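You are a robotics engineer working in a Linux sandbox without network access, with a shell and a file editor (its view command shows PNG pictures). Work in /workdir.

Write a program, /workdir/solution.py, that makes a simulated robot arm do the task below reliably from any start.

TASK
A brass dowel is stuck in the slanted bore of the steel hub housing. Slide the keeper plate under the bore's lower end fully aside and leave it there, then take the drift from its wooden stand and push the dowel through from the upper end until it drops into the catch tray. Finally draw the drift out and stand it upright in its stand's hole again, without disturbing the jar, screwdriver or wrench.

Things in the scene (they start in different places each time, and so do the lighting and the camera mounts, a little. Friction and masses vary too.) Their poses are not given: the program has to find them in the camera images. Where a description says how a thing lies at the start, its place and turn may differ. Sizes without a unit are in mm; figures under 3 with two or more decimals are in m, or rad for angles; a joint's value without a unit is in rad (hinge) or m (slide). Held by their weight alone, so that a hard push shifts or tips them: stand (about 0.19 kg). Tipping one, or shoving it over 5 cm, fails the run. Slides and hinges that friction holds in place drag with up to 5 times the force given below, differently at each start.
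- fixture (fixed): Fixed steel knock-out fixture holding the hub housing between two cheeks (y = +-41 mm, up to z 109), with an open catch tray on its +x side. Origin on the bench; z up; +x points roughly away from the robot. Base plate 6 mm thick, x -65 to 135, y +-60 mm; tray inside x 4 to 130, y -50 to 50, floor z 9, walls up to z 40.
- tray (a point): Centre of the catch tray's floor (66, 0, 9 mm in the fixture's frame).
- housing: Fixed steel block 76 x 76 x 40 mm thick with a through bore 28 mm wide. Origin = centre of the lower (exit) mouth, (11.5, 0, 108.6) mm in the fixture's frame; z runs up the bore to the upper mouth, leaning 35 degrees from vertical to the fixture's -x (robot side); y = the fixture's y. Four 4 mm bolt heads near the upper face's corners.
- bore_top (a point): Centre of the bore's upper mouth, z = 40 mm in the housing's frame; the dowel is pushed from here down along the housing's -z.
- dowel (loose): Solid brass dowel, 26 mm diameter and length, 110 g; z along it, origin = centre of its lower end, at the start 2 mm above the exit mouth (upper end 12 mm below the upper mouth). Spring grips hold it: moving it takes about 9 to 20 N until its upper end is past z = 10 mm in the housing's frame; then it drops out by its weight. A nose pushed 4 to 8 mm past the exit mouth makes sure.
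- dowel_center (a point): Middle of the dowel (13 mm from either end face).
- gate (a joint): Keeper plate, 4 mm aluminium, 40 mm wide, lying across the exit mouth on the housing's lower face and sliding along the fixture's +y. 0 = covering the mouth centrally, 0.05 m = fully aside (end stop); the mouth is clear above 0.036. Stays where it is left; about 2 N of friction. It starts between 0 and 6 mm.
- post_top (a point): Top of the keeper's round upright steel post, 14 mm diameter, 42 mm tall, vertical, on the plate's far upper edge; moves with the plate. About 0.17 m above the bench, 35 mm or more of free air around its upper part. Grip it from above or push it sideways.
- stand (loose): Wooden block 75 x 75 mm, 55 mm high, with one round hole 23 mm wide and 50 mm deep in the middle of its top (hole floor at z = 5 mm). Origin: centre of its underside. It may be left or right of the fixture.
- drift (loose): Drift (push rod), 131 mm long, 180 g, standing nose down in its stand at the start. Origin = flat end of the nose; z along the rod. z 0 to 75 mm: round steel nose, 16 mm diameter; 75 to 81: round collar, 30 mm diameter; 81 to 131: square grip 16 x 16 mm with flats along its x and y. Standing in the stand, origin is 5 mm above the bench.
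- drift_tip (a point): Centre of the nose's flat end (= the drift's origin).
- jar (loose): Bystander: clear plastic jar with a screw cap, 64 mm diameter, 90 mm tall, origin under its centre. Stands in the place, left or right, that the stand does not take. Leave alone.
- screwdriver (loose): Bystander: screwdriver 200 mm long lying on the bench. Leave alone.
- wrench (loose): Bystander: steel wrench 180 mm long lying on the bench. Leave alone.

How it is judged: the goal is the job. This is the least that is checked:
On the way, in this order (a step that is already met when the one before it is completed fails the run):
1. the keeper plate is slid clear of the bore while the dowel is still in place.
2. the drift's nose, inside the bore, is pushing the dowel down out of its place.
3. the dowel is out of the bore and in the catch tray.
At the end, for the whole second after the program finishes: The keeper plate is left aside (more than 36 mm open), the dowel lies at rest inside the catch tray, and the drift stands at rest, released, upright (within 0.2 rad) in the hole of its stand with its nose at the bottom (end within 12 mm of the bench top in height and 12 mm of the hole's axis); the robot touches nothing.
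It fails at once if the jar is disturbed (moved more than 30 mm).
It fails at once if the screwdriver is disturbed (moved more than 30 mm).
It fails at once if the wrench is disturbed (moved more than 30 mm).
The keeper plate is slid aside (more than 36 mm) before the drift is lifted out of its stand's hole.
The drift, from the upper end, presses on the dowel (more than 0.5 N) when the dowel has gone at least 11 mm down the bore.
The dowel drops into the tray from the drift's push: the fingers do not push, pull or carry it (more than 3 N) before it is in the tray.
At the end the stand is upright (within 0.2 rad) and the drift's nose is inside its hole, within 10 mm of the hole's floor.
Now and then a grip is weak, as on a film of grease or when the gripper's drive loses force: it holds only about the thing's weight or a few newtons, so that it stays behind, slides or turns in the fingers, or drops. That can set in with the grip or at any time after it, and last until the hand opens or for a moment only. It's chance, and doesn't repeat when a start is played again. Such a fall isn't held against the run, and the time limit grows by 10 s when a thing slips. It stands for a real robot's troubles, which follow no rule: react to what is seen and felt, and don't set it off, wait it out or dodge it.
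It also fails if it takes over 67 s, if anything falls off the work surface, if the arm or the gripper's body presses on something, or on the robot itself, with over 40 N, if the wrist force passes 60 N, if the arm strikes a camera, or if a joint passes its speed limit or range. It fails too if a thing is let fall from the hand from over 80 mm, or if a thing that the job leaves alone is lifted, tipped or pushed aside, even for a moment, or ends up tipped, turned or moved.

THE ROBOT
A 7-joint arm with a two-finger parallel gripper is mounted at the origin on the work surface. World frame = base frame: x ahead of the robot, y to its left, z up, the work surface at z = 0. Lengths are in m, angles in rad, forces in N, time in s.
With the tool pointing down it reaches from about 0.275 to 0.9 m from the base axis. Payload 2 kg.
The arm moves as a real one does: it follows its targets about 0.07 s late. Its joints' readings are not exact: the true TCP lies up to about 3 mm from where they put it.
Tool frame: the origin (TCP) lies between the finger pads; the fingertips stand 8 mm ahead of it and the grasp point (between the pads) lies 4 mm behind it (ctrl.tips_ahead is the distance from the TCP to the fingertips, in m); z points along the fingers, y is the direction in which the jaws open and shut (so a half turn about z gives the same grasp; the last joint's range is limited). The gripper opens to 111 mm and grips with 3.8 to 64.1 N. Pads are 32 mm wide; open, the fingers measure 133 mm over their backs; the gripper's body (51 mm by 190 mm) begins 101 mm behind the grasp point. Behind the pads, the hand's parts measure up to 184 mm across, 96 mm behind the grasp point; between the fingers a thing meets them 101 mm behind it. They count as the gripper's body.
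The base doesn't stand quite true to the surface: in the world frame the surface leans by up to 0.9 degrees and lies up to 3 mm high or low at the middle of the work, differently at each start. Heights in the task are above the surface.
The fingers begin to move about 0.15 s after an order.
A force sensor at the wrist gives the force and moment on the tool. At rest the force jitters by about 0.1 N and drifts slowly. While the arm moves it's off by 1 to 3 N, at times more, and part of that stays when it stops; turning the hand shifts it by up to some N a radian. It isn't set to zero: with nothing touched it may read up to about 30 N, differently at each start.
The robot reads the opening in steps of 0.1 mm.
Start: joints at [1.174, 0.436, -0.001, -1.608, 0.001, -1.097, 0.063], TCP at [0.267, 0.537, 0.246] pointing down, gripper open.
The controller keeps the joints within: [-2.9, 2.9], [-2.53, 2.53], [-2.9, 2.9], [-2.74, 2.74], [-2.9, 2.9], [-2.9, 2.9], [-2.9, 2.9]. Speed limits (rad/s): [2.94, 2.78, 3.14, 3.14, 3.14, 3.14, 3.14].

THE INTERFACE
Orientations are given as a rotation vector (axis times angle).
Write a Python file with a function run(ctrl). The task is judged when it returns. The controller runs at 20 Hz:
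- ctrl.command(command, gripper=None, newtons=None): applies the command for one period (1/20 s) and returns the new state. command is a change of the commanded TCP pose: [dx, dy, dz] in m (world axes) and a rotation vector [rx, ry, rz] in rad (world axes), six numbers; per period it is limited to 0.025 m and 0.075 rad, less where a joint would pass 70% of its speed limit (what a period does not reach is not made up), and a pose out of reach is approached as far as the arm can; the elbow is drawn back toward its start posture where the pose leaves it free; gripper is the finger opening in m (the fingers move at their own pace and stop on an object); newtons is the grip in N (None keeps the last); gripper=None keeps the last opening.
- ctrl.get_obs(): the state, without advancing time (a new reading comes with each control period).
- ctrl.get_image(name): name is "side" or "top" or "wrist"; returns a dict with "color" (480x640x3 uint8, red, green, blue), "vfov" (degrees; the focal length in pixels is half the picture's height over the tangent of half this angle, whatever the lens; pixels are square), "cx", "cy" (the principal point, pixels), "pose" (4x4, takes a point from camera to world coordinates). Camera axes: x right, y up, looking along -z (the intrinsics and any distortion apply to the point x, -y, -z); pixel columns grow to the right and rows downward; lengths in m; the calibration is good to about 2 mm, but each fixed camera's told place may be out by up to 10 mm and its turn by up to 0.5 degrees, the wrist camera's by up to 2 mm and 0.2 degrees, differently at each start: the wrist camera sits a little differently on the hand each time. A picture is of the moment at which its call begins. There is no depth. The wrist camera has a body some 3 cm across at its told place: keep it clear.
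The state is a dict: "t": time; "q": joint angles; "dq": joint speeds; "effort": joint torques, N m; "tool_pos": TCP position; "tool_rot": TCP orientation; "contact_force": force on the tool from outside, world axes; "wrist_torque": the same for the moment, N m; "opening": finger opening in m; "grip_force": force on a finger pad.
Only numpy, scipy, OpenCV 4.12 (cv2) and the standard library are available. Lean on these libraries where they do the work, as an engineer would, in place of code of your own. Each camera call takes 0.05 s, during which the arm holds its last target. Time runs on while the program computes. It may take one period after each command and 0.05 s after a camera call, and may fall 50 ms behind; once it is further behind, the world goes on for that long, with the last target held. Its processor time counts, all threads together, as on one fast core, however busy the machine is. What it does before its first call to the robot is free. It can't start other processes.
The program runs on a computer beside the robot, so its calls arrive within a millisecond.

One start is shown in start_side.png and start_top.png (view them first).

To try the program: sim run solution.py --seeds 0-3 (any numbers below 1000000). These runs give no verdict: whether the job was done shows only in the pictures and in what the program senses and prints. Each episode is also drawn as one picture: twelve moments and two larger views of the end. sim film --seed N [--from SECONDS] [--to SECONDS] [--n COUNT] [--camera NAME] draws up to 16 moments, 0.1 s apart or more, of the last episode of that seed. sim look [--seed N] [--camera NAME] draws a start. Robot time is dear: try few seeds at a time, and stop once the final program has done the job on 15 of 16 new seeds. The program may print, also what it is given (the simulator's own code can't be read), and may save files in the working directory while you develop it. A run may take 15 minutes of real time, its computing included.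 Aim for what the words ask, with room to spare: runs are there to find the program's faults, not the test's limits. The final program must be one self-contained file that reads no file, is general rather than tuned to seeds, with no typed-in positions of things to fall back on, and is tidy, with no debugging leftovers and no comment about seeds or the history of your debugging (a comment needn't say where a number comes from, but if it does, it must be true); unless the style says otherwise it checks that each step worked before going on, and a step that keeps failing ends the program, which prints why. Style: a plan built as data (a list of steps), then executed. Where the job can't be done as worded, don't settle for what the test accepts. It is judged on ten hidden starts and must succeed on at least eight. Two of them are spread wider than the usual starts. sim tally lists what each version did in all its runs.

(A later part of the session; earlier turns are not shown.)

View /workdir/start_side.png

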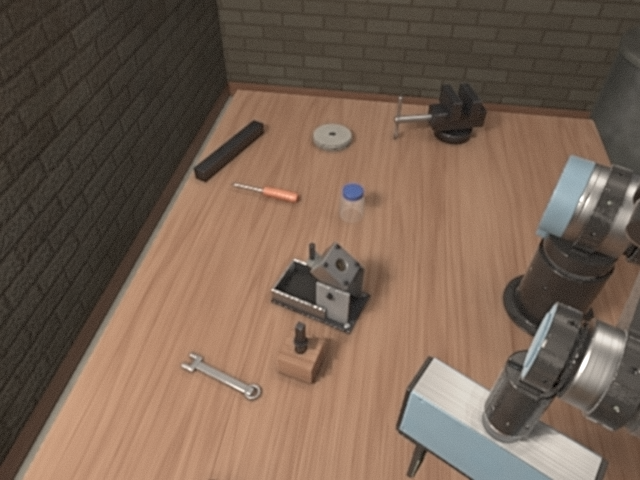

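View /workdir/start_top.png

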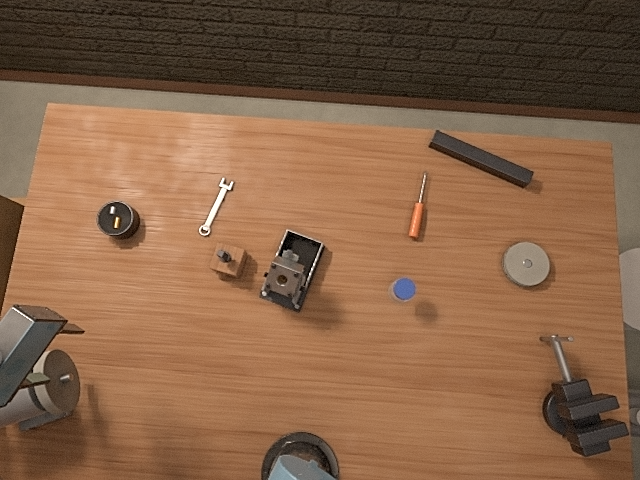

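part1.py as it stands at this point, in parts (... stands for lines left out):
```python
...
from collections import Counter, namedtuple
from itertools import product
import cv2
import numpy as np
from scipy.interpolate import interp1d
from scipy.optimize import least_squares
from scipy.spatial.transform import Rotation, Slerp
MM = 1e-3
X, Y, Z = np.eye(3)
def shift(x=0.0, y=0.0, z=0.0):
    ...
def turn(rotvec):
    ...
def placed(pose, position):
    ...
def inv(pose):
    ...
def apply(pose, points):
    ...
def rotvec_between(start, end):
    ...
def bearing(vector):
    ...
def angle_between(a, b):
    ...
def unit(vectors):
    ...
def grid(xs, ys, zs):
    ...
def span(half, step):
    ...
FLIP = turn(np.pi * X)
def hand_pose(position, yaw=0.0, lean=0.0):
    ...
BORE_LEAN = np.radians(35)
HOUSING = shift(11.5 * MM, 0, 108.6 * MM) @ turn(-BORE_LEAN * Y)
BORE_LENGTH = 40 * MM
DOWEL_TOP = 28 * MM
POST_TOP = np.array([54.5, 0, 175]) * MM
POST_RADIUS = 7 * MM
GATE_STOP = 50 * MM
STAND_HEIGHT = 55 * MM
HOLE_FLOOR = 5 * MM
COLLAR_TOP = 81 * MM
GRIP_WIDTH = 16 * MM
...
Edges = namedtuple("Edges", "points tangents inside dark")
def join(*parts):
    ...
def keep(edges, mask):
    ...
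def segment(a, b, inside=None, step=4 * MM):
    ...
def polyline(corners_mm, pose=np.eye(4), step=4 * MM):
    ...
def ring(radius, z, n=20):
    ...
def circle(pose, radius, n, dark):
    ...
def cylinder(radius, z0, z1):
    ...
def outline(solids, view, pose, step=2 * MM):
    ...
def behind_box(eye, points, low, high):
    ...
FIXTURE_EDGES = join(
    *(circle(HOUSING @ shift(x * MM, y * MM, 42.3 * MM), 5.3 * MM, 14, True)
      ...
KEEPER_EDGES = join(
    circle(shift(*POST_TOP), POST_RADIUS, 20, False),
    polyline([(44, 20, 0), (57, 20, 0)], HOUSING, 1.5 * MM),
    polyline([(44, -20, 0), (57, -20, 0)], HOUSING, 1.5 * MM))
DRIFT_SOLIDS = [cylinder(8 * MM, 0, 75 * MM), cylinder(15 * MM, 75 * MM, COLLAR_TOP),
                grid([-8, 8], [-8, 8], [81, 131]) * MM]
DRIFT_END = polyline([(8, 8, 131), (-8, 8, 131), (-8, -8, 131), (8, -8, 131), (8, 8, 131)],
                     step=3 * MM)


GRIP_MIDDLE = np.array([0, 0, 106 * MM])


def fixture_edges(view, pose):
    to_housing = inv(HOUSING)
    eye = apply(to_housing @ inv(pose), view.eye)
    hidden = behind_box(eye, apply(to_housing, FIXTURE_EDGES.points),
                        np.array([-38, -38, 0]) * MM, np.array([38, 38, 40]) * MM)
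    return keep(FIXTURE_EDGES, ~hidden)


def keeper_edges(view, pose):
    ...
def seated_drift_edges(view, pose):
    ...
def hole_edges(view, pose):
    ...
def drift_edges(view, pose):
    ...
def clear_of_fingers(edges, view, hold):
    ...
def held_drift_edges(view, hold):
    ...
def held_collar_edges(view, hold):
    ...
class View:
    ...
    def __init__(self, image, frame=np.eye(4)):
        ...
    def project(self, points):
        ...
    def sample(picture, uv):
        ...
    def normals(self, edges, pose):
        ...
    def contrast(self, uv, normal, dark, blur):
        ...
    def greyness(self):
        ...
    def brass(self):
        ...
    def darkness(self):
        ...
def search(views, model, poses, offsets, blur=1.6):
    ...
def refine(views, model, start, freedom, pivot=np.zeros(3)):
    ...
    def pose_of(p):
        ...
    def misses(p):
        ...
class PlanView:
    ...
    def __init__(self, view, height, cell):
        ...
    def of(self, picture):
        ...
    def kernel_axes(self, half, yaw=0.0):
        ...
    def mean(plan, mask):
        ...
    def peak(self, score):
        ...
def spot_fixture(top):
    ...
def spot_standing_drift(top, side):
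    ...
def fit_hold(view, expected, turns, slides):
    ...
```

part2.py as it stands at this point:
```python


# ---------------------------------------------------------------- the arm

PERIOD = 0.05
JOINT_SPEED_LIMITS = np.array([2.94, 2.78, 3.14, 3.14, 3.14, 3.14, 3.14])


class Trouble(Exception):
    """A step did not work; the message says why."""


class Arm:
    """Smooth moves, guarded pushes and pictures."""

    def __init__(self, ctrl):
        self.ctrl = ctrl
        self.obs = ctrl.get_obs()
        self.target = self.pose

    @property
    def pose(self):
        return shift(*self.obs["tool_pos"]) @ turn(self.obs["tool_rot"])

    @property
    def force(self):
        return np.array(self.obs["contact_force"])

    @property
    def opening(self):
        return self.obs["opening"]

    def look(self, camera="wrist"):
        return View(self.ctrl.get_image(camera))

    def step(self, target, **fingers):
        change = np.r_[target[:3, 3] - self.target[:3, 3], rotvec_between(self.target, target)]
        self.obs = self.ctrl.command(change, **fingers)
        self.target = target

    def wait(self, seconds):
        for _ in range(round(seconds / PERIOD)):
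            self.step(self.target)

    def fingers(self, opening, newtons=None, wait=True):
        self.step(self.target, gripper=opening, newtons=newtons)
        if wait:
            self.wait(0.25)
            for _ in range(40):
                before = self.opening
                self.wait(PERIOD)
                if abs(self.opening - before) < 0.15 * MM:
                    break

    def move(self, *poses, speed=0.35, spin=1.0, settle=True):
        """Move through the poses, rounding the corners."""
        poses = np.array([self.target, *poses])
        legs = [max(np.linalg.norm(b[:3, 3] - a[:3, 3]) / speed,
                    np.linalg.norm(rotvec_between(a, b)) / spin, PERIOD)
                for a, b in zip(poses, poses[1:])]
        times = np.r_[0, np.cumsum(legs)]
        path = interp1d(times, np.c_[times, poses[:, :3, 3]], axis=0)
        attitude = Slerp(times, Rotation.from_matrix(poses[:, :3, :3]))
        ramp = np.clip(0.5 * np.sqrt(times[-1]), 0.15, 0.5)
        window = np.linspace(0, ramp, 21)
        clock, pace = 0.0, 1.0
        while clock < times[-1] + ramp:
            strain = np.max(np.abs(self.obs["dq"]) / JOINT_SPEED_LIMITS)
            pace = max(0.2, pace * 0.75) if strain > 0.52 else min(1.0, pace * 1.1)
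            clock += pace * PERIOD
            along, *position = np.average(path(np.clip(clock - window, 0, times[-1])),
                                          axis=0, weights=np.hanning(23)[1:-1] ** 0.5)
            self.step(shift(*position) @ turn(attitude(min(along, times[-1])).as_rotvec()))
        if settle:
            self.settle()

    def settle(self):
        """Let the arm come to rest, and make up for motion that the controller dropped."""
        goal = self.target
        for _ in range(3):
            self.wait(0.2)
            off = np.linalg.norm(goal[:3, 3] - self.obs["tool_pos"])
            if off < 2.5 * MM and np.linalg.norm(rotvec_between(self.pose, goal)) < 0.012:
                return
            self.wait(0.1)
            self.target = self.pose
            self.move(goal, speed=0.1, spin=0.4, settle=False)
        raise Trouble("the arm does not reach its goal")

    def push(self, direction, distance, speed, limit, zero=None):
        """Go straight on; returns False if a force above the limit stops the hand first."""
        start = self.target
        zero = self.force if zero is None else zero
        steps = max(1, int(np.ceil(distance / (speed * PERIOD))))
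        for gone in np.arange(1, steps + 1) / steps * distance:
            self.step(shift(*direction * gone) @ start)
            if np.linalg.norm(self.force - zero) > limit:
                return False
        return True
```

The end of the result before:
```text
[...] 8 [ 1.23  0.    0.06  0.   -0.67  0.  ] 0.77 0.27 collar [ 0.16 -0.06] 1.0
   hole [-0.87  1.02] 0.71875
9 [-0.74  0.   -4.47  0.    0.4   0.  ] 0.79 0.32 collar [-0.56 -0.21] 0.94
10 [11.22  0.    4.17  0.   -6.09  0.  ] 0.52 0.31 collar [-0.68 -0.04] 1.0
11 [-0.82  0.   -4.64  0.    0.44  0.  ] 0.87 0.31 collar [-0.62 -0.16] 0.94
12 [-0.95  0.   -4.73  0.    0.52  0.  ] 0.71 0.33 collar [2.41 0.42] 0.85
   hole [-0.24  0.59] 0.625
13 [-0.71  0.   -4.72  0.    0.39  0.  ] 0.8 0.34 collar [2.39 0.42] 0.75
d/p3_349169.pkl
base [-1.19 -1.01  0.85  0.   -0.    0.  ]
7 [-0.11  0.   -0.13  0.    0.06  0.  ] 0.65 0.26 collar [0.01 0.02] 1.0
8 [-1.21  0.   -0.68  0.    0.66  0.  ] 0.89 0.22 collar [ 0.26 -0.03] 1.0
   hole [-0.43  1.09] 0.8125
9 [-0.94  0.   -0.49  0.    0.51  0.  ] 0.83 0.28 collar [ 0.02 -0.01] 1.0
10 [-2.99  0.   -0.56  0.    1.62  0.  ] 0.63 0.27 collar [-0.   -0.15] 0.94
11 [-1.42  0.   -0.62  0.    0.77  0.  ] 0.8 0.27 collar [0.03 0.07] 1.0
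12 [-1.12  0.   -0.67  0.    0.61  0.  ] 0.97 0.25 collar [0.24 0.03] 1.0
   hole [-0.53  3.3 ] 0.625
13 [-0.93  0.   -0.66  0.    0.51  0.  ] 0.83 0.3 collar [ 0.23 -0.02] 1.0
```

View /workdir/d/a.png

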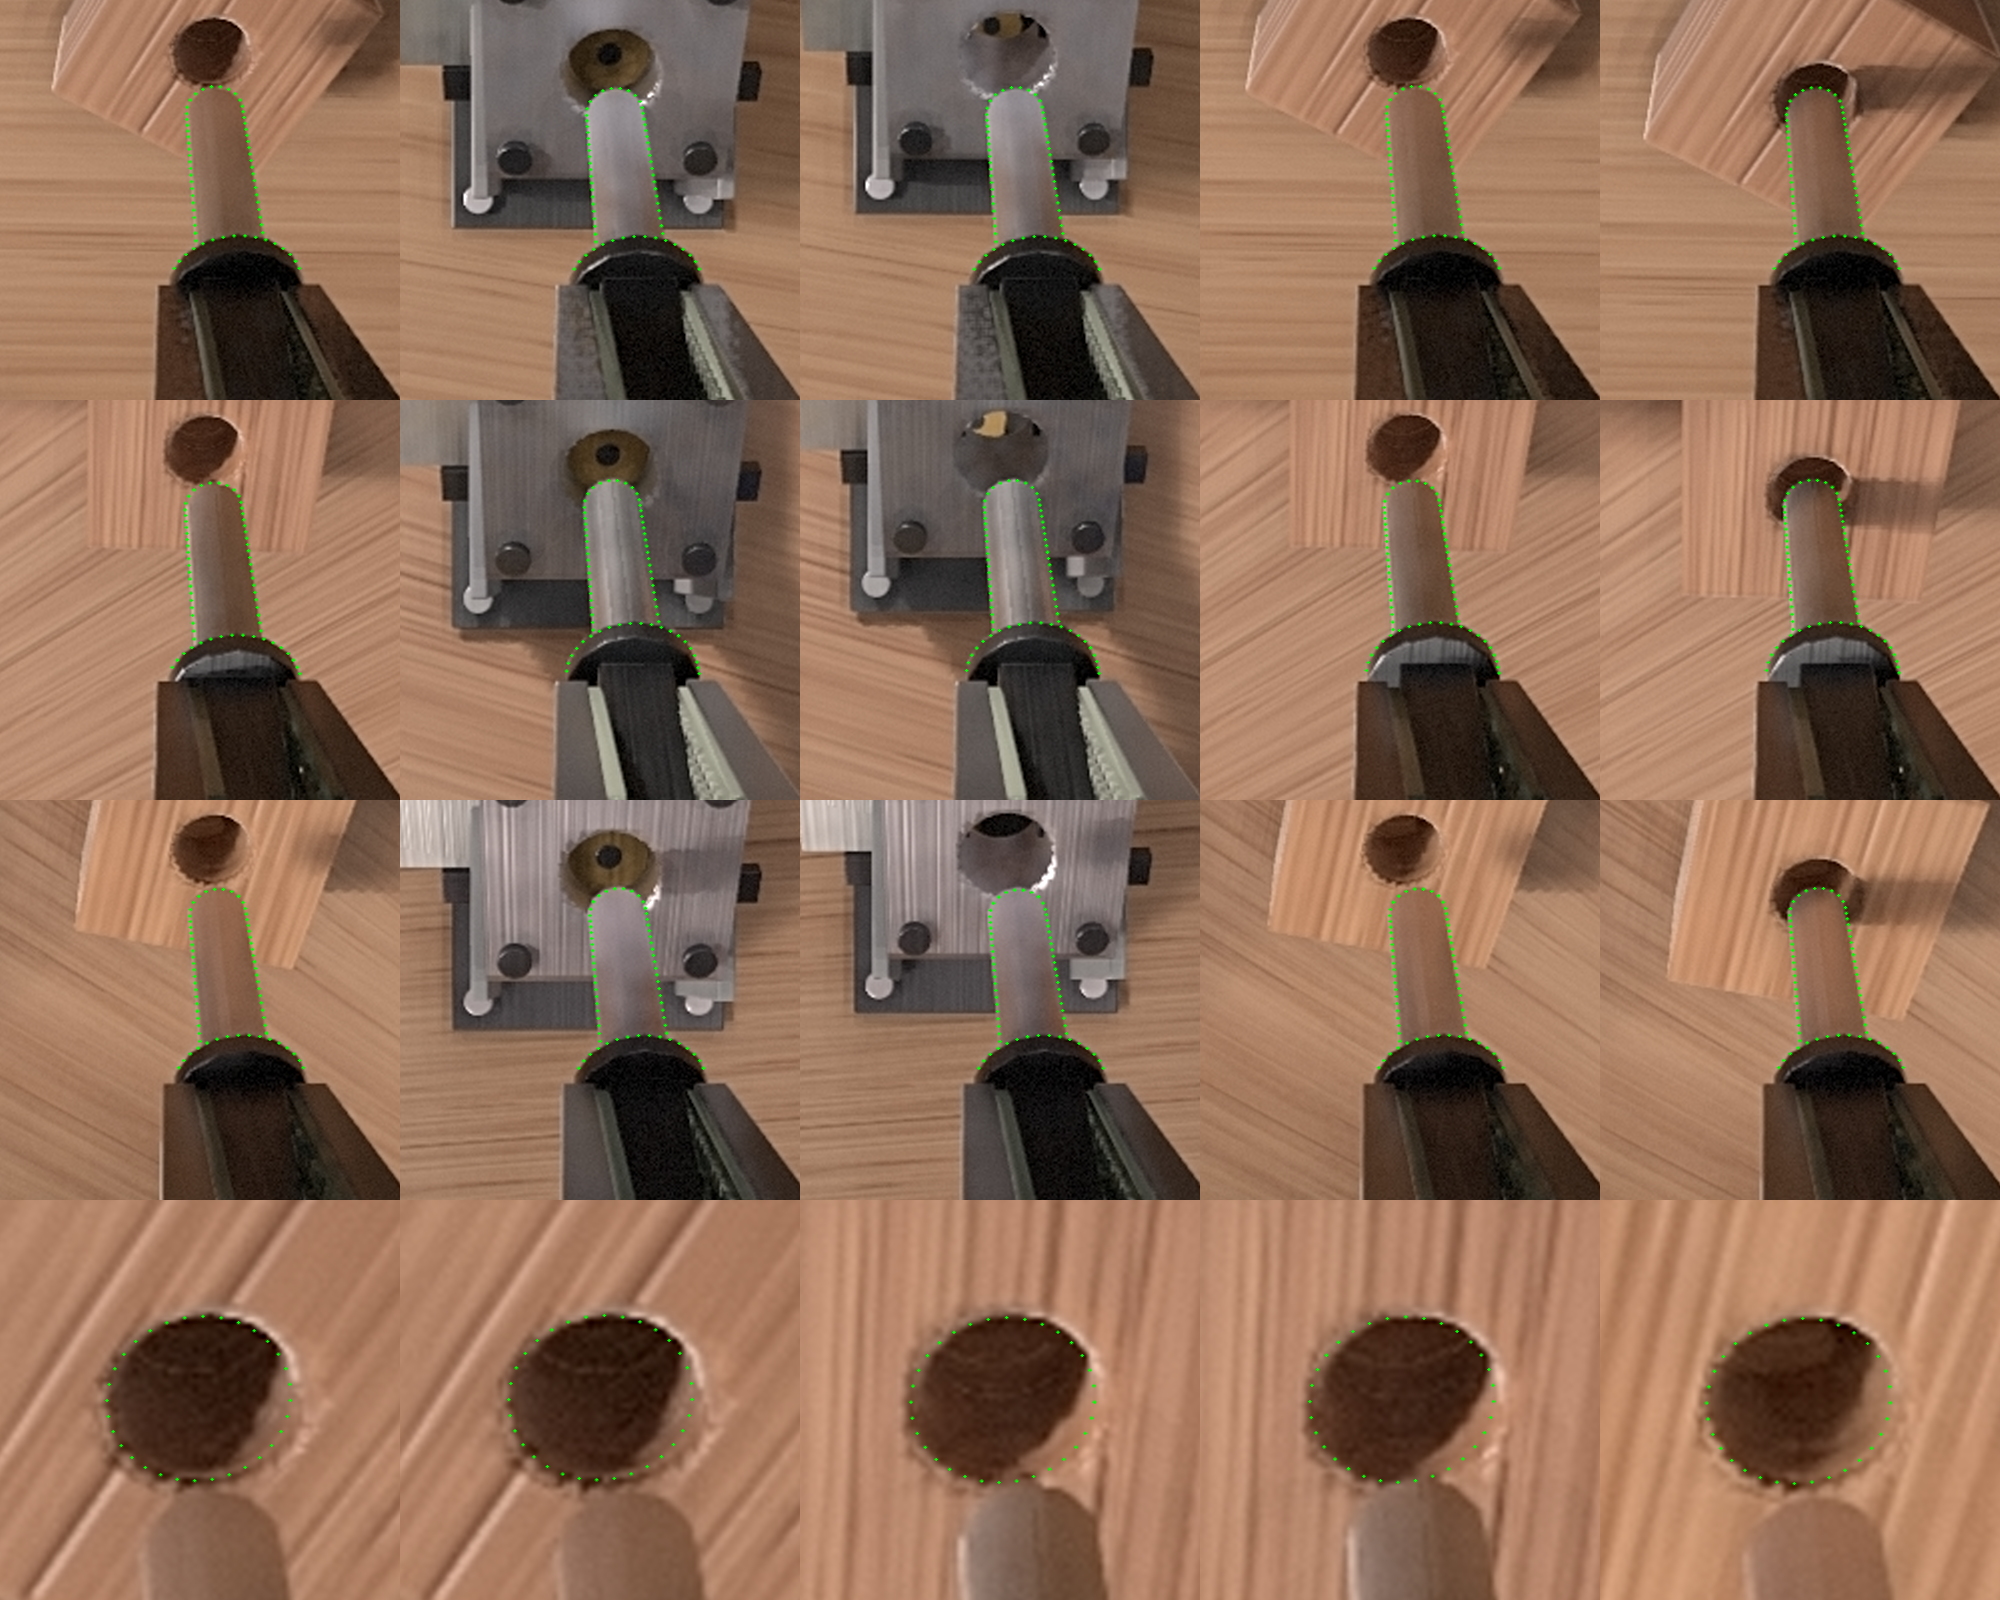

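```bash
cd /workdir; python3 - <<'E'
s=open('part1.py').read()
s+='''

def spot_lying_drift(view, fixture):
    """Likely poses of the drift on the bench: a dark grip and collar with wood beside them."""
    plan = PlanView(view, fixture[2, 3] + 16 * MM, 3 * MM)
    dark = plan.of(view.darkness())
    found = []
    for heading in np.radians(np.arange(0, 360, 10)):
        u, v = plan.kernel_axes(0.05, heading)
        v = np.abs(v)
        body = (np.abs(u) < 0.025) & (v < 0.007) | (np.abs(u - 0.028) < 0.003) & (v < 0.014)
        sides = [(np.abs(u) < 0.022) & (np.abs(w - 0.016) < 0.005)
                 for w in plan.kernel_axes(0.05, heading)[1] * np.array([1, -1])[:, None, None]]
        ends = (np.abs(np.abs(u - 0.003) - 0.036) < 0.005) & (v < 0.012)
        score, centre = plan.peak(plan.mean(dark, body) - plan.mean(dark, sides[0] | sides[1] | ends))
        found.append((score, lying(centre, heading, fixture[2, 3])))
    return [pose for _, pose in sorted(found, key=lambda f: -f[0])]
'''
s=s.replace('''def fixture_edges(view, pose):''','''def lying(grip_at, heading, bench):
    """Pose of the drift resting on its collar and the end of its nose, which faces heading."""
    slope = np.arctan2(7, 75)
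    height = bench + 8 * MM + GRIP_MIDDLE[2] * np.sin(slope)
    return (shift(*grip_at[:2], height) @ turn(heading * Z) @ turn((slope - np.pi / 2) * Y)
            @ shift(*-GRIP_MIDDLE))


def fixture_edges(view, pose):''',1)
open('part1.py','w').write(s)
E
cat > part2.py <<'E'


# ---------------------------------------------------------------- the arm

PERIOD = 0.05
JOINT_SPEED_LIMITS = np.array([2.94, 2.78, 3.14, 3.14, 3.14, 3.14, 3.14])
WRIST_BEHIND_TCP = 0.275
WRIST_REACH = 0.83


class Trouble(Exception):
    """A step did not work; the message says why."""


class Astray(Trouble):
    """The drift is not where the plan expects it; `place` says where it probably is."""

    def __init__(self, why, place):
        super().__init__(why)
        self.place = place


def require(condition, why):
    if not condition:
        raise Trouble(why)


class Arm:
    """Smooth moves, guarded pushes and pictures. `watch` is called after every period."""

    def __init__(self, ctrl, watch):
        self.ctrl, self.watch = ctrl, watch
        self.obs = ctrl.get_obs()
        self.target = self.pose

    @property
    def pose(self):
        return shift(*self.obs["tool_pos"]) @ turn(self.obs["tool_rot"])

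    @property
    def force(self):
        return np.array(self.obs["contact_force"])

    @property
    def opening(self):
        return self.obs["opening"]

    def look(self, camera="wrist"):
        self.obs = self.ctrl.get_obs()
        return View(self.ctrl.get_image(camera))

    def step(self, target, **fingers):
        change = np.r_[target[:3, 3] - self.target[:3, 3], rotvec_between(self.target, target)]
        self.obs = self.ctrl.command(change, **fingers)
        self.target = target
        self.watch()

    def wait(self, seconds):
        for _ in range(round(seconds / PERIOD)):
            self.step(self.target)

    def fingers(self, opening, newtons=None, wait=True):
        self.step(self.target, gripper=opening, newtons=newtons)
        if wait:
            self.wait(0.25)
            for _ in range(40):
                before = self.opening
                self.wait(PERIOD)
                if abs(self.opening - before) < 0.15 * MM:
                    break

    def glide(self, *poses, speed=0.35, spin=1.0):
        """Move through the poses, rounding the corners; back off from anything in the way."""
        poses = np.array([self.target, *poses])
        legs = [max(np.linalg.norm(b[:3, 3] - a[:3, 3]) / speed,
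                    np.linalg.norm(rotvec_between(a, b)) / spin, PERIOD)
                for a, b in zip(poses, poses[1:])]
        times = np.r_[0, np.cumsum(legs)]
        path = interp1d(times, np.c_[times, poses[:, :3, 3]], axis=0)
        attitude = Slerp(times, Rotation.from_matrix(poses[:, :3, :3]))
        ramp = np.clip(0.5 * np.sqrt(times[-1]), 0.15, 0.5)
        window, weights = np.linspace(0, ramp, 21), np.hanning(23)[1:-1] ** 0.5
        clock, pace, zero = 0.0, 1.0, self.force
        trail = [self.target] * 4
        while clock < times[-1] + ramp:
            strain = np.max(np.abs(self.obs["dq"]) / JOINT_SPEED_LIMITS)
            pace = max(0.2, pace * 0.75) if strain > 0.52 else min(1.0, pace * 1.1)
            clock += pace * PERIOD
            along, *position = np.average(path(np.clip(clock - window, 0, times[-1])),
                                          axis=0, weights=weights)
            self.step(shift(*position) @ turn(attitude(min(along, times[-1])).as_rotvec()))
            if np.linalg.norm(self.force - zero) > 20:
                for pose in trail[:-5:-1]:
                    self.step(pose)
                raise Trouble("the hand ran into something")
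            zero = 0.95 * zero + 0.05 * self.force
            trail.append(self.target)

    def move(self, *poses, within=3 * MM, **pace):
        """Glide, come to rest, and make up for whatever the arm falls short by."""
        self.glide(*poses, **pace)
        goal = poses[-1]
        self.wait(0.2)
        for attempt in range(4):
            off = np.linalg.norm(goal[:3, 3] - self.obs["tool_pos"])
            if off < within + attempt * 0.5 * MM and np.linalg.norm(
                    rotvec_between(self.pose, goal)) < 0.012:
                return
            self.wait(0.15)
            self.target = self.pose
            self.glide(goal, speed=0.1, spin=0.4)
            self.wait(0.15)
        raise Trouble("the arm does not reach its goal")

    def push(self, direction, distance, speed, limit, zero=None):
        """Go straight on; if a force above the limit stops the hand, ease off and return False."""
        start = self.target
        zero = self.force if zero is None else zero
        steps = int(np.ceil(distance / (speed * PERIOD)))
        for i in range(1, steps + 1):
            self.step(shift(*direction * distance * i / steps) @ start)
            if np.linalg.norm(self.force - zero) > limit:
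                lead = (self.target[:3, 3] - self.obs["tool_pos"]) @ direction
                self.step(shift(*-direction * (max(lead, 0) + 0.7 * MM)) @ self.target)
                return False
        return True


def within_reach(hands):
    """Of these hand poses, the one that best faces away from the base without overreaching."""
    def cost(hand):
        wrist = apply(hand, -WRIST_BEHIND_TCP * Z)
        facing = unit(hand[:2, 0]) @ unit(hand[:2, 3])
        return 50 * max(0, np.linalg.norm(wrist[:2]) - WRIST_REACH) - facing
    return min(hands, key=cost)
E
cat > part3.py <<'E'


# ---------------------------------------------------------------- the job

# The hand grips the drift at a slant. That keeps it nearly upright at the bore, well away
# from the wrist's singularity, and shows the nose to the wrist camera. The fingertips sit
# just above the collar, which takes the push if the pads do not.
GRASP = hand_pose((-4 * MM, 0, 96.5 * MM), 0, np.radians(-25))
GRIP_FORCE = 60
TRAVEL_HEIGHT = 0.225
HOVER = STAND_HEIGHT - HOLE_FLOOR + 38 * MM
NOSE_PAST_EXIT = 6 * MM
GOOD_FIT = 0.5


class Job:
    """What is known about the scene."""

    def __init__(self, ctrl):
        self.fixture = None
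        self.stand = None       # pose of the drift when upright in the middle of the hole
        self.drift = None       # the drift's pose where it last rested
        self.hold = None        # the drift's pose in the tool frame, while it is held
        self.slipped = False    # the present grip has shown itself weak
        self.dowel_out = False
        self.arm = Arm(ctrl, self.watch_fingers)

    @property
    def housing(self):
        return self.fixture @ HOUSING

    def hand_for(self, drift):
        return drift @ inv(self.hold)

    def tip_in(self, frame):
        return (inv(frame) @ self.arm.pose @ self.hold)[:3, 3]

    def watch_fingers(self):
        if self.hold is None or self.arm.opening > GRIP_WIDTH - 5 * MM:
            return
        at_stand, at_bore = self.tip_in(self.stand), self.tip_in(self.housing)
        self.drift, self.hold = self.arm.pose @ self.hold, None
        if np.linalg.norm(at_stand[:2]) < 12 * MM:
            raise Astray("the drift slid out of the fingers over the stand", "stand")
        if np.linalg.norm(at_bore[:2]) < 12 * MM and self.dowel_out:
            raise Astray("the drift stayed behind in the bore", "bore")
        raise Astray("the drift fell out of the fingers", "bench")

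    def check_hold(self):
        """Measure the drift in the hand. Returns the picture and whether the drift had moved."""
        view = self.arm.look()
        hold, fit = fit_hold(View(view.image, self.arm.pose), self.hold,
                             np.radians(span(30, 1.5)), np.arange(-30, 42, 0.8) * MM)
        require(fit > GOOD_FIT, "cannot make out the drift in the hand")
        moved = np.linalg.norm(hold[:3, 3] - self.hold[:3, 3]) > 2.5 * MM
        if moved:
            self.hold = hold
        self.slipped |= moved or self.arm.obs["grip_force"] < GRIP_FORCE / 3
        return view, moved

    def bring_drift(self, goal, *via):
        """Bring the held drift to the goal, following any slip in the hand; returns a picture."""
        for _ in range(3):
            self.arm.move(*map(self.hand_for, (*via, goal)))
            view, moved = self.check_hold()
            if not moved:
                break
            via = ()
        return view

    def grip(self):
        """Close on the drift and note where its collar sits between the fingers."""
        self.arm.fingers(0, GRIP_FORCE)
        if not GRIP_WIDTH - 2 * MM < self.arm.opening < 1.5 * GRIP_WIDTH:
            self.arm.fingers(0.045)
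            raise Trouble("the fingers did not close on the drift's grip")
        view = View(self.arm.look().image, self.arm.pose)
        hold = inv(self.arm.pose) @ self.drift
        # The jaws square the drift up and centre it.
        axis = unit(hold[:3, 2] * (1, 0, 1))
        square = np.eye(4)
        square[:3, :3] = np.c_[np.cross(-Y, axis), -Y, axis]
        hold = shift(*apply(hold, GRIP_MIDDLE) * (1, 0, 1)) @ square @ shift(*-GRIP_MIDDLE)
        self.hold, _ = refine([view], held_collar_edges, hold, (0.3 * MM, MM, 0, 0, 0, 0))
        self.slipped = False

    def let_go(self, opening):
        if self.hold is not None:
            self.drift, self.hold = self.arm.pose @ self.hold, None
        self.arm.fingers(opening)

    def rise(self, height=TRAVEL_HEIGHT):
        """The hand's pose straight above where it is, clear of everything on the bench."""
        return shift(z=max(0, self.fixture[2, 3] + height - self.arm.target[2, 3])) @ self.arm.target

    def past_fixture(self):
        """A pose of the drift on the way between stand and bore, above the keeper's post."""
        mouth = apply(self.housing, 0.075 * Z)
        away = (self.stand[:3, 3] - mouth) * (1, 1, 0)
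        position = mouth + min(0.11, np.linalg.norm(away) / 2) * unit(away) + 0.02 * Z
        return placed(self.fixture @ turn(-BORE_LEAN / 2 * Y), position)


def quarter_turns(pose):
    return [pose @ turn(k * np.pi / 2 * Z) for k in range(4)]


def spot_things(job):
    top, side = job.arm.look("top"), job.arm.look("side")
    score, job.fixture = spot_fixture(top)
    require(score > 0.3, "cannot see the fixture")
    score, job.drift = spot_standing_drift(top, side)
    require(score > 0.15, "cannot see the drift in its stand")


def measure_fixture(job):
    arm, pose = job.arm, job.fixture
    arm.move(pose @ hand_pose((-0.03, 0, 0.235), 0, 0.2))
    views = [arm.look()]
    pose = search(views, fixture_edges, [pose @ turn(a * Z) for a in span(0.08, 0.04)],
                  grid(span(0.034, 2 * MM), span(0.034, 2 * MM), [0]))
    arm.move(pose @ hand_pose((0.04, 0, 0.22)))
    views.append(arm.look())
    pose = search(views, fixture_edges, [pose @ turn(a * Z) for a in span(0.025, 0.025)],
                  grid(span(8 * MM, 2 * MM), span(4 * MM, 2 * MM), span(12 * MM, 2 * MM)))
    pose, fit = refine(views, fixture_edges, pose, (0.01, 0.01, 0.01, 0.004, 0.004, 0.05))
    require(fit > GOOD_FIT, "the fixture's edges do not match the pictures")
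    job.fixture = pose


def keeper_opening(job):
    view, along = job.arm.look(), job.fixture[:3, 1]
    pose = search([view], keeper_edges, [job.fixture],
                  np.arange(-3, 54, 0.5)[:, None] * MM * along, blur=1.0)
    return (pose[:3, 3] - job.fixture[:3, 3]) @ along


def slide_keeper(job):
    """Lower the open jaws round the post and push it along until the end stop is felt."""
    arm, along, jaws = job.arm, job.fixture[:3, 1], 0.04
    start = keeper_opening(job)
    arm.fingers(jaws, 40, wait=False)
    around_post = job.fixture @ shift(y=start) @ hand_pose(POST_TOP - 12 * MM * Z)
    arm.move(shift(z=0.04) @ around_post, around_post, speed=0.15)
    to_stop = GATE_STOP - start + jaws / 2 - POST_RADIUS
    if arm.push(along, to_stop - 5 * MM, 0.05, 22):
        arm.push(along, 20 * MM, 0.015, 7)
    clear = shift(*-along * 8 * MM) @ arm.target
    arm.move(clear, shift(z=0.025) @ clear, job.fixture @ hand_pose((0.03, 0.04, 0.22)), speed=0.15)


def keeper_is_aside(job):
    opening = keeper_opening(job)
    require(opening > GATE_STOP - 4 * MM, f"the keeper is open by only {opening / MM:.0f} mm")


def fit_seated_drift(job, views, rough, wide):
    """The drift's pose in the stand or the bore, from its collar and grip."""
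    reach, cell = (0.036, 2 * MM) if wide else (5 * MM, MM)
    depths = [0] if len(views) == 1 else span(10 * MM, 2 * MM)
    offsets = grid(span(reach, cell), span(reach, cell), depths) @ rough[:3, :3].T
    rolls = [rough @ turn(a * Z) for a in np.radians(np.arange(0, 90, 11.25))]
    pose = search(views, seated_drift_edges, rolls, offsets)
    depth = MM if len(views) == 1 else 5 * MM
    return refine(views, seated_drift_edges, pose, (5 * MM, 5 * MM, depth, 0.02, 0.02, 0.3),
                  GRIP_MIDDLE)


def measure_drift(job):
    """Look at the standing drift from straight above and at a slant."""
    arm = job.arm
    rough = job.drift if job.stand is None else job.stand
    rough = shift(*rough[:3, 3]) @ turn(bearing(rough[:3, 3]) * Z)
    arm.fingers(0.06, wait=False)
    arm.move(rough @ hand_pose((-0.065, 0, 0.21)))
    views = [arm.look()]
    pose, _ = fit_seated_drift(job, views, rough, wide=True)
    rough = shift(*(apply(pose, GRIP_MIDDLE) - rough[:3, 3]) * (1, 1, 0)) @ rough
    arm.move(rough @ hand_pose((0, 0, 0.175), 0, -0.3))
    views.append(arm.look())
    job.drift, fit = fit_seated_drift(job, views, rough, wide=False)
    if job.stand is None:
        require(fit > GOOD_FIT, "the drift's edges do not match the pictures")
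        job.stand = placed(job.fixture, apply(job.drift, GRIP_MIDDLE) - job.fixture[:3, :3] @ GRIP_MIDDLE)
    elif fit < GOOD_FIT:
        raise Astray("the drift is not in its stand", "bench")


def close_in_on_drift(job):
    """Slide the open jaws down the drift's grip to just above the collar, and grip."""
    arm, up = job.arm, job.drift[:3, 2]
    grasp = within_reach([pose @ GRASP for pose in quarter_turns(job.drift)])
    arm.move(shift(*up * 0.06) @ grasp, shift(*up * 0.012) @ grasp, speed=0.15, within=1.5 * MM)
    if not arm.push(-up, 0.012, 0.025, 6):
        arm.push(up, 2 * MM, 0.02, np.inf)
    arm.wait(0.1)
    job.grip()


def lift_drift(job):
    job.arm.move(shift(*job.stand[:3, 2] * HOVER) @ job.arm.target, speed=0.15)
    before = job.hold
    job.check_hold()
    slid = before[:3, 2] @ (before[:3, 3] - job.hold[:3, 3])
    if slid > 4 * MM or job.arm.obs["grip_force"] < GRIP_FORCE / 3:
        raise Astray("the grip is weak", "hand")
    job.slipped = False


def carry_to_bore(job):
    """Line the nose up 16 mm above the bore, and measure the housing again from there."""
    arm, before = job.arm, job.hold
    via = [job.housing @ shift(z=0.075)]
    if np.linalg.norm(job.tip_in(job.housing)[:2]) > 0.03:
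        via.insert(0, job.past_fixture())
    arm.move(*map(job.hand_for, via))
    job.check_hold()
    if angle_between(before[:3, 2], job.hold[:3, 2]) > np.radians(10):
        raise Astray("the drift has turned in the fingers", "hand")
    view = job.bring_drift(job.housing @ shift(z=BORE_LENGTH + 16 * MM))
    pose, fit = refine([view], fixture_edges, job.fixture, (MM, MM, 0.3 * MM, 0, 0, 0))
    if fit > GOOD_FIT:
        job.fixture = pose


def push_dowel(job):
    arm, down = job.arm, -job.housing[:3, 2]
    arm.move(job.hand_for(job.housing @ shift(z=BORE_LENGTH + 8 * MM)), speed=0.06, within=MM)
    zero = arm.force
    entered = arm.push(down, 14 * MM, 0.02, 6, zero)
    if not entered and job.tip_in(job.housing)[2] > BORE_LENGTH - 3 * MM:
        arm.move(shift(*-down * 0.015) @ arm.target, speed=0.06)
        job.check_hold()
        raise Trouble("the nose hit the housing's face")

    def to_go():
        """Enough to get through even if the drift slides back until its collar meets the fingers."""
        pushed_back = inv(GRASP) @ shift(z=2 * MM)
        tip = (inv(job.housing) @ arm.target @ pushed_back)[2, 3]
        return min(tip + NOSE_PAST_EXIT, job.tip_in(job.housing)[2] + 0.03)

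    through = arm.push(down, to_go(), 0.022, 27, zero) or arm.push(down, to_go(), 0.006, 42, zero)
    arm.wait(0.15)
    job.dowel_out = through or job.tip_in(job.housing)[2] < 0
    if not job.dowel_out:
        draw_out(job)
        raise Trouble("the dowel does not give way")


def draw_out(job):
    arm, up = job.arm, job.housing[:3, 2]
    way = 0.075 - job.tip_in(job.housing)[2]
    require(arm.push(up, way, 0.07, 20), "the drift is caught in the bore")
    arm.wait(0.2)


def bore_is_empty(job):
    before = job.hold
    view, _ = job.check_hold()
    face = np.concatenate([ring(r * MM, DOWEL_TOP) for r in (5, 7, 9, 11)])
    if view.sample(view.brass(), view.project(apply(job.housing, face))[None]).mean() > 0.35:
        job.dowel_out = False
        raise Astray("the dowel is still in the bore", "hand")
    pushed_back = before[:3, 2] @ (job.hold[:3, 3] - before[:3, 3]) > 2 * MM
    if pushed_back or job.arm.obs["grip_force"] < GRIP_FORCE / 3:
        raise Astray("the grip gave way during the push", "hand at bore")


def carry_to_stand(job):
    """Hold the drift upright above the hole, and find the hole again."""
    arm, via = job.arm, []
    if np.linalg.norm(job.tip_in(job.housing)[:2]) < 0.03:
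        via = [job.past_fixture()]
    above = job.stand @ shift(z=HOVER)
    hand = within_reach([job.hand_for(above @ turn(a * Z)) for a in span(np.pi, np.pi / 12)])
    view = job.bring_drift(hand @ job.hold, *via)
    pose = search([view], hole_edges, [job.stand], grid(span(0.025, MM), span(0.025, MM), [0]))
    pose, fit = refine([view], hole_edges, pose, (2 * MM, 2 * MM, 0, 0, 0, 0))
    require(fit > 0.35, "cannot see the stand's hole")
    job.stand = placed(hand @ job.hold, pose[:3, 3])


def lower_into_stand(job):
    """Go slowly past the hole's rim and onto its floor."""
    arm, down, depth = job.arm, -job.stand[:3, 2], STAND_HEIGHT - HOLE_FLOOR
    arm.move(job.hand_for(job.stand @ shift(z=depth + 7 * MM)), speed=0.1, within=MM)
    zero = arm.force
    for distance, speed in ((12 * MM, 0.02), (depth - 11 * MM, 0.035), (13 * MM, 0.01)):
        if not arm.push(down, distance, speed, 5, zero):
            break
    if job.tip_in(job.stand)[2] > depth - 20 * MM:
        arm.move(job.hand_for(job.stand @ shift(z=HOVER)), speed=0.1)
        raise Astray("the nose did not go into the hole", "hand")


def release_in_stand(job):
    job.let_go(0.06)
    job.arm.move(shift(z=max(0, job.stand[2, 3] + 0.18 - job.arm.target[2, 3])) @ job.arm.target,
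                 speed=0.2)


def drift_stands(job):
    job.drift, fit = fit_seated_drift(job, [job.arm.look()], job.stand, wide=True)
    off = apply(inv(job.stand) @ job.drift, GRIP_MIDDLE) - GRIP_MIDDLE
    if fit < GOOD_FIT or np.linalg.norm(off) > 18 * MM:
        raise Astray("the drift is not standing in the hole", "bench")


def look_into_tray(job):
    job.arm.fingers(0.11, wait=False)
    job.arm.move(job.rise(), job.fixture @ hand_pose((0.1, 0, 0.23)), speed=0.4)


def dowel_is_in_tray(job):
    view = job.arm.look()
    inside = apply(job.fixture, grid(np.arange(4, 131, 2), span(50, 2), [25]) * MM)
    seen = view.sample(view.brass(), view.project(inside)[None]).sum() * (2 * MM) ** 2
    require(seen > 40 * MM ** 2, "cannot see the dowel in the tray")


# ---------------------------------------------------------------- getting the drift back

def rest_in_bore(job):
    """Put the drift into the empty bore, nearly up to its collar, where it can be let go."""
    arm = job.arm
    job.bring_drift(job.housing @ shift(z=BORE_LENGTH + 12 * MM))
    zero = arm.force
    if arm.push(-job.housing[:3, 2], 20 * MM, 0.025, 8, zero):
        arm.push(-job.housing[:3, 2], 61 * MM, 0.05, 8, zero)
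    if job.tip_in(job.housing)[2] > -20 * MM:
        draw_out(job)
        raise Astray("the drift did not go back into the bore", "hand")


def measure_drift_in_bore(job):
    """Let go of the drift, which settles on its collar and the bore's low side."""
    arm = job.arm
    job.let_go(0.045)
    rest = job.housing @ shift(-6 * MM, 0, BORE_LENGTH - 75 * MM)
    arm.move(rest @ shift(z=0.075) @ GRASP, speed=0.15)
    job.drift, fit = fit_seated_drift(job, [arm.look()], rest, wide=False)
    if fit < GOOD_FIT:
        raise Astray("the drift is not in the bore", "bench")


def centre_in_bore(job):
    arm = job.arm
    off = job.tip_in(job.housing) * (1, 1, 0)
    arm.move(shift(*job.housing[:3, :3] @ (3 * MM * Z - off)) @ arm.target, speed=0.04)


def from_base(position, yaw):
    """A yaw as seen from the arm: 0 faces away from the base."""
    return (yaw - bearing(position) + np.pi) % (2 * np.pi) - np.pi


def fit_lying_drift(job, view, guesses):
    bench, fits = job.fixture[2, 3], []
    for guess in guesses:
        centre, heading = apply(guess, GRIP_MIDDLE), bearing(-guess[:3, 2])
        poses = [lying(centre, heading + a, bench) for a in span(0.15, 0.05)]
        pose = search([view], drift_edges, poses, grid(span(9 * MM, 1.5 * MM), span(9 * MM, 1.5 * MM), [0]))
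        if pose is not None:
            fits.append(refine([view], drift_edges, pose, (MM, 3 * MM, 3 * MM, 0.05, 0, 0.5), GRIP_MIDDLE))
    return max(fits, key=lambda f: f[1], default=(None, 0.0))


def find_fallen_drift(job):
    """Search the bench from above, then look closely until the drift has stopped rolling."""
    arm = job.arm
    job.let_go(0.11)
    fell_at = shift(*job.drift[:2, 3]) @ turn(bearing(job.drift[:3, 3]) * Z)
    for x, y in ((0, 0), (-0.13, 0), (0.1, 0), (-0.05, 0.12), (-0.05, -0.12)):
        arm.move(job.rise(), fell_at @ hand_pose((x, y, 0.33)))
        view = arm.look()
        pose, fit = fit_lying_drift(job, view, spot_lying_drift(view, job.fixture)[:4])
        if fit > 0.62:
            break
    else:
        raise Trouble("cannot find the drift lying on the bench")
    for _ in range(6):
        centre = apply(pose, 80 * MM * Z)
        arm.move(shift(*centre) @ turn(bearing(centre) * Z) @ hand_pose((-0.045, 0, TRAVEL_HEIGHT)))
        view = arm.look()
        job.drift, fit = fit_lying_drift(job, view, [pose] + spot_lying_drift(view, job.fixture)[:3])
        require(fit > 0.62, "lost sight of the fallen drift")
        if np.linalg.norm(apply(job.drift, 80 * MM * Z) - centre) < 6 * MM:
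            return
        pose = job.drift
    raise Trouble("the drift keeps rolling")


HAND_POINTS = np.r_[grid([-16, 16], [-36, 0, 36], [8, -20, -50, -80]),
                    grid([-26, 0, 26], span(95, 19), [-100, -150]),
                    grid([60, 90], [-37, -6], [-173, -203])] * MM
FIXTURE_BOXES = np.array([[(-65, -60, -9), (135, 60, 8)], [(0, -54, -9), (134, 54, 40)],
                          [(-52, -54, -9), (43, 54, 112)], [(-44, -38, -9), (43, 38, 165)],
                          [(-10, 25, 90), (63, 72, 176)]]) * MM
STAND_BOXES = np.array([[(-50, -50, -14), (50, 50, 50)]]) * MM


def clearance(job, points):
    """Least distance from the points to the fixture and the stand."""
    gaps = []
    for frame, boxes in ((job.fixture, FIXTURE_BOXES), (job.stand, STAND_BOXES)):
        local = apply(inv(frame), points)[:, None]
        gaps.append(np.linalg.norm(local - np.clip(local, boxes[:, 0], boxes[:, 1]), axis=-1).min())
    return min(gaps)


def over_grip(drift, yaw, lean=0.0, roll=0.0):
    """The hand with its pads either side of the lying drift's grip."""
    centre = apply(drift, GRIP_MIDDLE + 2 * MM * Z) + (5 * MM * abs(np.sin(lean)) + 8 * MM * abs(np.sin(roll))) * Z
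    return shift(*centre) @ turn(yaw * Z) @ turn(roll * X) @ hand_pose((0, 0, 0), 0, lean)


def pick_up_lying_drift(job):
    """Grip it from above, the camera toward its nose, tilting away from anything close by."""
    arm, centre = job.arm, apply(job.drift, GRIP_MIDDLE)
    yaw = bearing(centre) + np.clip(from_base(centre, bearing(-job.drift[:3, 2])), -2.65, 2.65)
    options = [(abs(lean) + abs(roll), over_grip(job.drift, yaw, lean, roll))
               for lean in (0, 0.25, -0.25) for roll in span(0.6, 0.15)]
    options = [(tilt, hand) for tilt, hand in options
               if all(clearance(job, apply(hand @ shift(z=-back), HAND_POINTS)) > 6 * MM
                      for back in (0, 0.03, 0.06, 0.1))]
    require(options, "the drift lies too close to the fixture or the stand for the hand")
    hand = min(options, key=lambda option: option[0])[1]
    arm.fingers(0.046, wait=False)
    arm.move(hand @ shift(z=-0.2), spin=1.3)
    arm.move(hand @ shift(z=-0.015), speed=0.25)
    if not arm.push(hand[:3, 2], 0.015, 0.03, 6):
        arm.push(Z, 2 * MM, 0.02, np.inf)
    job.grip()


def lay_drift_in_the_open(job):
    """Put it down crosswise on free bench, with room for the hand to lean along it."""
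    arm, bench, side = job.arm, job.fixture[2, 3], np.sign(job.stand[1, 3])
    spots = []
    for radius, angle in product(np.arange(0.33, 0.46, 0.03), side * np.arange(0.3, 0.95, 0.08)):
        centre = radius * np.array([np.cos(angle), np.sin(angle), 0])
        pose = lying(centre, angle - side * np.pi / 2, bench)
        hands = job.hand_for(pose), over_grip(pose, bearing(-pose[:3, 2]), np.pi / 4)
        points = np.concatenate([apply(hand, HAND_POINTS) for hand in hands]
                                + [apply(pose, solid) for solid in DRIFT_SOLIDS])
        spots.append((min(clearance(job, points), 0.035)
                      - 0.02 * np.linalg.norm(centre - job.drift[:3, 3]), pose))
    pose = max(spots, key=lambda spot: spot[0])[1]
    start, end = arm.target @ shift(z=-0.19), job.hand_for(shift(z=0.19) @ pose)
    yaws = [from_base(hand[:3, 3], bearing(hand[:3, 0])) for hand in (start, end)]
    middle = (start[:3, 3] + end[:3, 3]) / 2
    arm.move(start, hand_pose(middle, bearing(middle) + np.mean(yaws)), end,
             job.hand_for(shift(z=0.012) @ pose), spin=1.3)
    arm.push(-Z, 0.02, 0.02, 4)


def regrip_at_a_slant(job):
    """Swing the hand round the lying drift's grip, so that it can stand the drift upright."""
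    arm = job.arm
    job.let_go(0.03)
    arm.move(over_grip(job.drift, bearing(-job.drift[:3, 2]), np.pi / 4), spin=0.8)
    job.grip()
    arm.move(shift(z=0.06) @ arm.target, speed=0.2)
    job.check_hold()
    raised = shift(z=0.15) @ arm.target
    upright = job.stand @ shift(z=0.19)
    arm.glide(raised, within_reach([job.hand_for(upright @ turn(a * Z)) for a in span(np.pi, np.pi / 12)]))


# ---------------------------------------------------------------- the plan

Step = namedtuple("Step", "name action check", defaults=[None])

PREPARE = [
    Step("spot the fixture and the drift", spot_things),
    Step("measure the fixture", measure_fixture),
    Step("slide the keeper aside", slide_keeper, keeper_is_aside),
]
STOW = [
    Step("carry the drift to the stand", carry_to_stand),
    Step("lower the drift into the hole", lower_into_stand),
    Step("release the drift", release_in_stand, drift_stands),
]
KNOCK_OUT = [
    Step("measure the drift", measure_drift),
    Step("grip the drift", close_in_on_drift),
    Step("lift the drift", lift_drift),
    Step("carry the drift to the bore", carry_to_bore),
    Step("push the dowel through", push_dowel),
    Step("draw the drift out", draw_out, bore_is_empty),
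    *STOW,
]
FINISH = [
    Step("look into the tray", look_into_tray, dowel_is_in_tray),
]
PLAN = PREPARE + KNOCK_OUT + FINISH

REGRIP_IN_BORE = [
    Step("measure the drift in the bore", measure_drift_in_bore),
    Step("grip the drift in the bore", close_in_on_drift),
    Step("centre the drift in the bore", centre_in_bore),
    Step("draw the drift out again", draw_out),
]
FETCH = [
    Step("find the fallen drift", find_fallen_drift),
    Step("pick the drift up", pick_up_lying_drift),
    Step("lay the drift down in the open", lay_drift_in_the_open),
    Step("regrip the drift at a slant", regrip_at_a_slant),
]
# From each place where the drift can end up, the steps that stand it in its hole again.
RECOVERY = {
    "stand": STOW[-1:],
    "hand": STOW,
    "bore": REGRIP_IN_BORE + STOW,
    "hand at bore": [Step("rest the drift in the bore", rest_in_bore)] + REGRIP_IN_BORE + STOW,
    "bench": FETCH + STOW,
}
TRIES = 3


def execute(plan, job):
    """Do the steps in turn. A failed step is tried again, after a recovery if the drift is astray."""
    steps, failures = list(plan), Counter()
    while steps:
        step = steps[0]
        try:
            step.action(job)
            if step.check:
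                step.check(job)
            steps.pop(0)
        except Trouble as trouble:
            failures[step.name] += 1
            print(f"{job.arm.obs['t']:.1f} s, {step.name}: {trouble}")
            if failures[step.name] == TRIES:
                print(f"Giving up: '{step.name}' failed {TRIES} times.")
                return
            if isinstance(trouble, Astray):
                steps = RECOVERY[trouble.place] + ([] if job.dowel_out else KNOCK_OUT) + FINISH
    print("Done: the keeper is aside, the dowel is in the tray and the drift is in its stand.")


def run(ctrl):
    execute(PLAN, Job(ctrl))
E
cat > devtail.py <<'E'

exec(open('rec.py').read())
np.set_printoptions(precision=2,suppress=True,linewidth=160)
_refine=refine
NOTES=[]
def refine(views,model,*a,**k):
    p,q=_refine(views,model,*a,**k);NOTES.append('%s=%.2f'%(model.__name__[:-6],q));FITS.append((len(REC.ims)-1,model.__name__,p,q));return p,q
FITS=[]
def run(ctrl):
    global REC
    c=REC=Rec(ctrl,HOOK);job=Job(c);c.job=job
    def wrap(st):
        def act(j):
            c.marks.append((j.arm.obs['t'],st.name));n=len(c.log);f0=j.arm.force;NOTES.clear()
            try:
                st.action(j)
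                if st.check:st.check(j)
            finally:
                F=max([np.linalg.norm(l[0]['contact_force']-f0) for l in c.log[n:]]+[0])
                ex=''
                if j.hold is not None:
                    d=GRASP@j.hold;ex=' hold %s %.1f g%.0f'%(d[:3,3]*1e3,np.degrees(np.arctan2(d[0,2],d[2,2])),j.arm.obs['grip_force'])
                if 'lower' in st.name and j.hold is not None:ex+=' tip %s'%(j.tip_in(j.stand)*1e3)
                if VERBOSE or NOTES or F>6:print('  %.1f %s F%.0f %s%s'%(j.arm.obs['t'],st.name,F,' '.join(NOTES[-4:]),ex), j.arm.obs['q'] if VERBOSE else '')
        return Step(st.name,act)
    for L in [PLAN,KNOCK_OUT,FINISH,*RECOVERY.values()]:
        L[:]=[s if s.action.__name__=='act' else wrap(s) for s in L]
    try:execute(PLAN,job)
    except Exception:print(traceback.format_exc())
    c.marks.append((FITS,job.fixture,job.stand));c.save(TAG)
E
cat > build.sh <<'E'
# usage: build.sh TAG VERBOSE [hookfile]
cat part1.py part2.py part3.py > solution.py
{ cat solution.py; echo "TAG='$1';VERBOSE=$2;HOOK=None"; [ -n "$3" ] && cat $3; cat devtail.py; } > dev.py
E
sh build.sh a 0; sim run dev.py --seeds 9-12
```

```text
seed 9: ran (32.98 s, 1.08 s of it while the program computed)
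  peaks (forces smoothed over 0.04 s; joint_speed as a share of its limit): {'wrist_N': 11.89, 'joint_speed': 0.4}
  printed:
      3.8 measure the fixture F7 fixture=0.81 
      7.8 slide the keeper aside F13  
      11.3 measure the drift F4 seated_drift=0.84 seated_drift=0.80 
      13.5 grip the drift F3 held_collar=0.78 hold [-0.45 -0.91 -0.54] 0.0 g60 
      14.8 lift the drift F3 held_drift=0.90 hold [-0.45 -0.91 -0.54] 0.0 g60 
      17.4 carry the drift to the bore F3 held_drift=0.76 held_drift=0.73 fixture=0.76 hold [-0.45 -0.91 -0.54] 0.0 g60 
      20.9 push the dowel through F7  hold [-0.45 -0.91 -0.54] 0.0 g60 
      22.3 draw the drift out F2 held_drift=0.81 hold [-0.45 -0.91 -0.54] 0.0 g60 
      24.3 carry the drift to the stand F4 held_drift=0.93 hole=0.62 hold [-0.45 -0.91 -0.54] 0.0 g60 
      27.8 lower the drift into the hole F9  hold [-0.45 -0.91 -0.54] 0.0 g60 tip [0.19 0.37 0.01] 
      29.3 release the drift F9 seated_drift=0.84 
    Done: the keeper is aside, the dowel is in the tray and the drift is in its stand.
    d/a_371964.pkl
seed 10: ran (31.56 s, 1.16 s of it while the program computed)
  peaks (forces smoothed over 0.04 s; joint_speed as a share of its limit): {'wrist_N': 14.43, 'joint_speed': 0.46}
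  printed:
      3.8 measure the fixture F5 fixture=0.75 
      7.6 slide the keeper aside F15  
      11.2 measure the drift F4 seated_drift=0.89 seated_drift=0.77 
      13.4 grip the drift F2 held_collar=1.00 hold [-2.63  0.71 -0.04] 0.0 g60 
      14.7 lift the drift F2 held_drift=0.78 hold [-2.63  0.71 -0.04] 0.0 g60 
      16.8 carry the drift to the bore F5 held_drift=0.88 held_drift=0.88 fixture=0.75 hold [-2.63  0.71 -0.04] 0.0 g60 
      21.8 draw the drift out F1 held_drift=0.82 hold [-2.63  0.71 -0.04] 0.0 g60 
      23.6 carry the drift to the stand F3 held_drift=0.82 hole=0.72 hold [-2.63  0.71 -0.04] 0.0 g60 
      27.1 lower the drift into the hole F13  hold [-2.63  0.71 -0.04] 0.0 g60 tip [ 0.23 -0.06 -0.02] 
      28.6 release the drift F14 seated_drift=0.96 
    Done: the keeper is aside, the dowel is in the tray and the drift is in its stand.
    d/a_351530.pkl
seed 11: ran (34.38 s, 1.07 s of it while the program computed)
  peaks (forces smoothed over 0.04 s; joint_speed as a share of its limit): {'wrist_N': 18.13, 'joint_speed': 0.43}
  printed:
      3.7 measure the fixture F5 fixture=0.72 
      8.0 slide the keeper aside F19  
      11.6 measure the drift F5 seated_drift=0.90 seated_drift=0.79 
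      14.4 grip the drift F3 held_collar=1.00 hold [-2.63 -1.32 -0.6 ] 0.1 g60 
      15.6 lift the drift F2 held_drift=0.95 hold [-2.63 -1.32 -0.6 ] 0.1 g60 
      18.5 carry the drift to the bore F3 held_drift=0.83 held_drift=0.91 fixture=0.77 hold [-2.63 -1.32 -0.6 ] 0.1 g60 
      23.5 draw the drift out F1 held_drift=0.86 hold [-2.63 -1.32 -0.6 ] 0.1 g60 
      25.8 carry the drift to the stand F3 held_drift=0.94 hole=0.69 hold [-2.63 -1.32 -0.6 ] 0.1 g60 
      29.8 lower the drift into the hole F11  hold [-2.63 -1.32 -0.6 ] 0.1 g60 tip [-0.36 -0.08 -0.35] 
      31.3 release the drift F13 seated_drift=0.93 
    Done: the keeper is aside, the dowel is in the tray and the drift is in its stand.
    d/a_343438.pkl
seed 12: ran (34.95 s, 1.1 s of it while the program computed)
  peaks (forces smoothed over 0.04 s; joint_speed as a share of its limit): {'wrist_N': 15.52, 'joint_speed': 0.55}
  printed:
      4.3 measure the fixture F5 fixture=0.84 
      8.5 slide the keeper aside F16  
      11.4 measure the drift F5 seated_drift=0.80 seated_drift=0.72 
      14.4 grip the drift F2 held_collar=0.89 hold [-1.58 -0.09 -0.81] 0.1 g60 
      15.6 lift the drift F3 held_drift=0.81 hold [-1.58 -0.09 -0.81] 0.1 g60 
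      18.7 carry the drift to the bore F3 held_drift=0.90 held_drift=0.93 fixture=0.83 hold [-1.58 -0.09 -0.81] 0.1 g60 
      22.3 push the dowel through F6  hold [-1.58 -0.09 -0.81] 0.1 g60 
      23.7 draw the drift out F1 held_drift=0.93 hold [-1.58 -0.09 -0.81] 0.1 g60 
      26.1 carry the drift to the stand F4 held_drift=0.82 hole=0.84 hold [-1.58 -0.09 -0.81] 0.1 g60 
      29.6 lower the drift into the hole F8  hold [-1.58 -0.09 -0.81] 0.1 g60 tip [ 0.27 -0.02  0.37] 
      31.1 release the drift F8 seated_drift=0.82 
    Done: the keeper is aside, the dowel is in the tray and the drift is in its stand.
    d/a_335539.pkl
seed 9 drawn, picture: /workdir/pics/film_15_9.png
seed 10 drawn, picture: /workdir/pics/film_15_10.png
seed 11 drawn, picture: /workdir/pics/film_15_11.png
seed 12 drawn, picture: /workdir/pics/film_15_12.png
4 run
```

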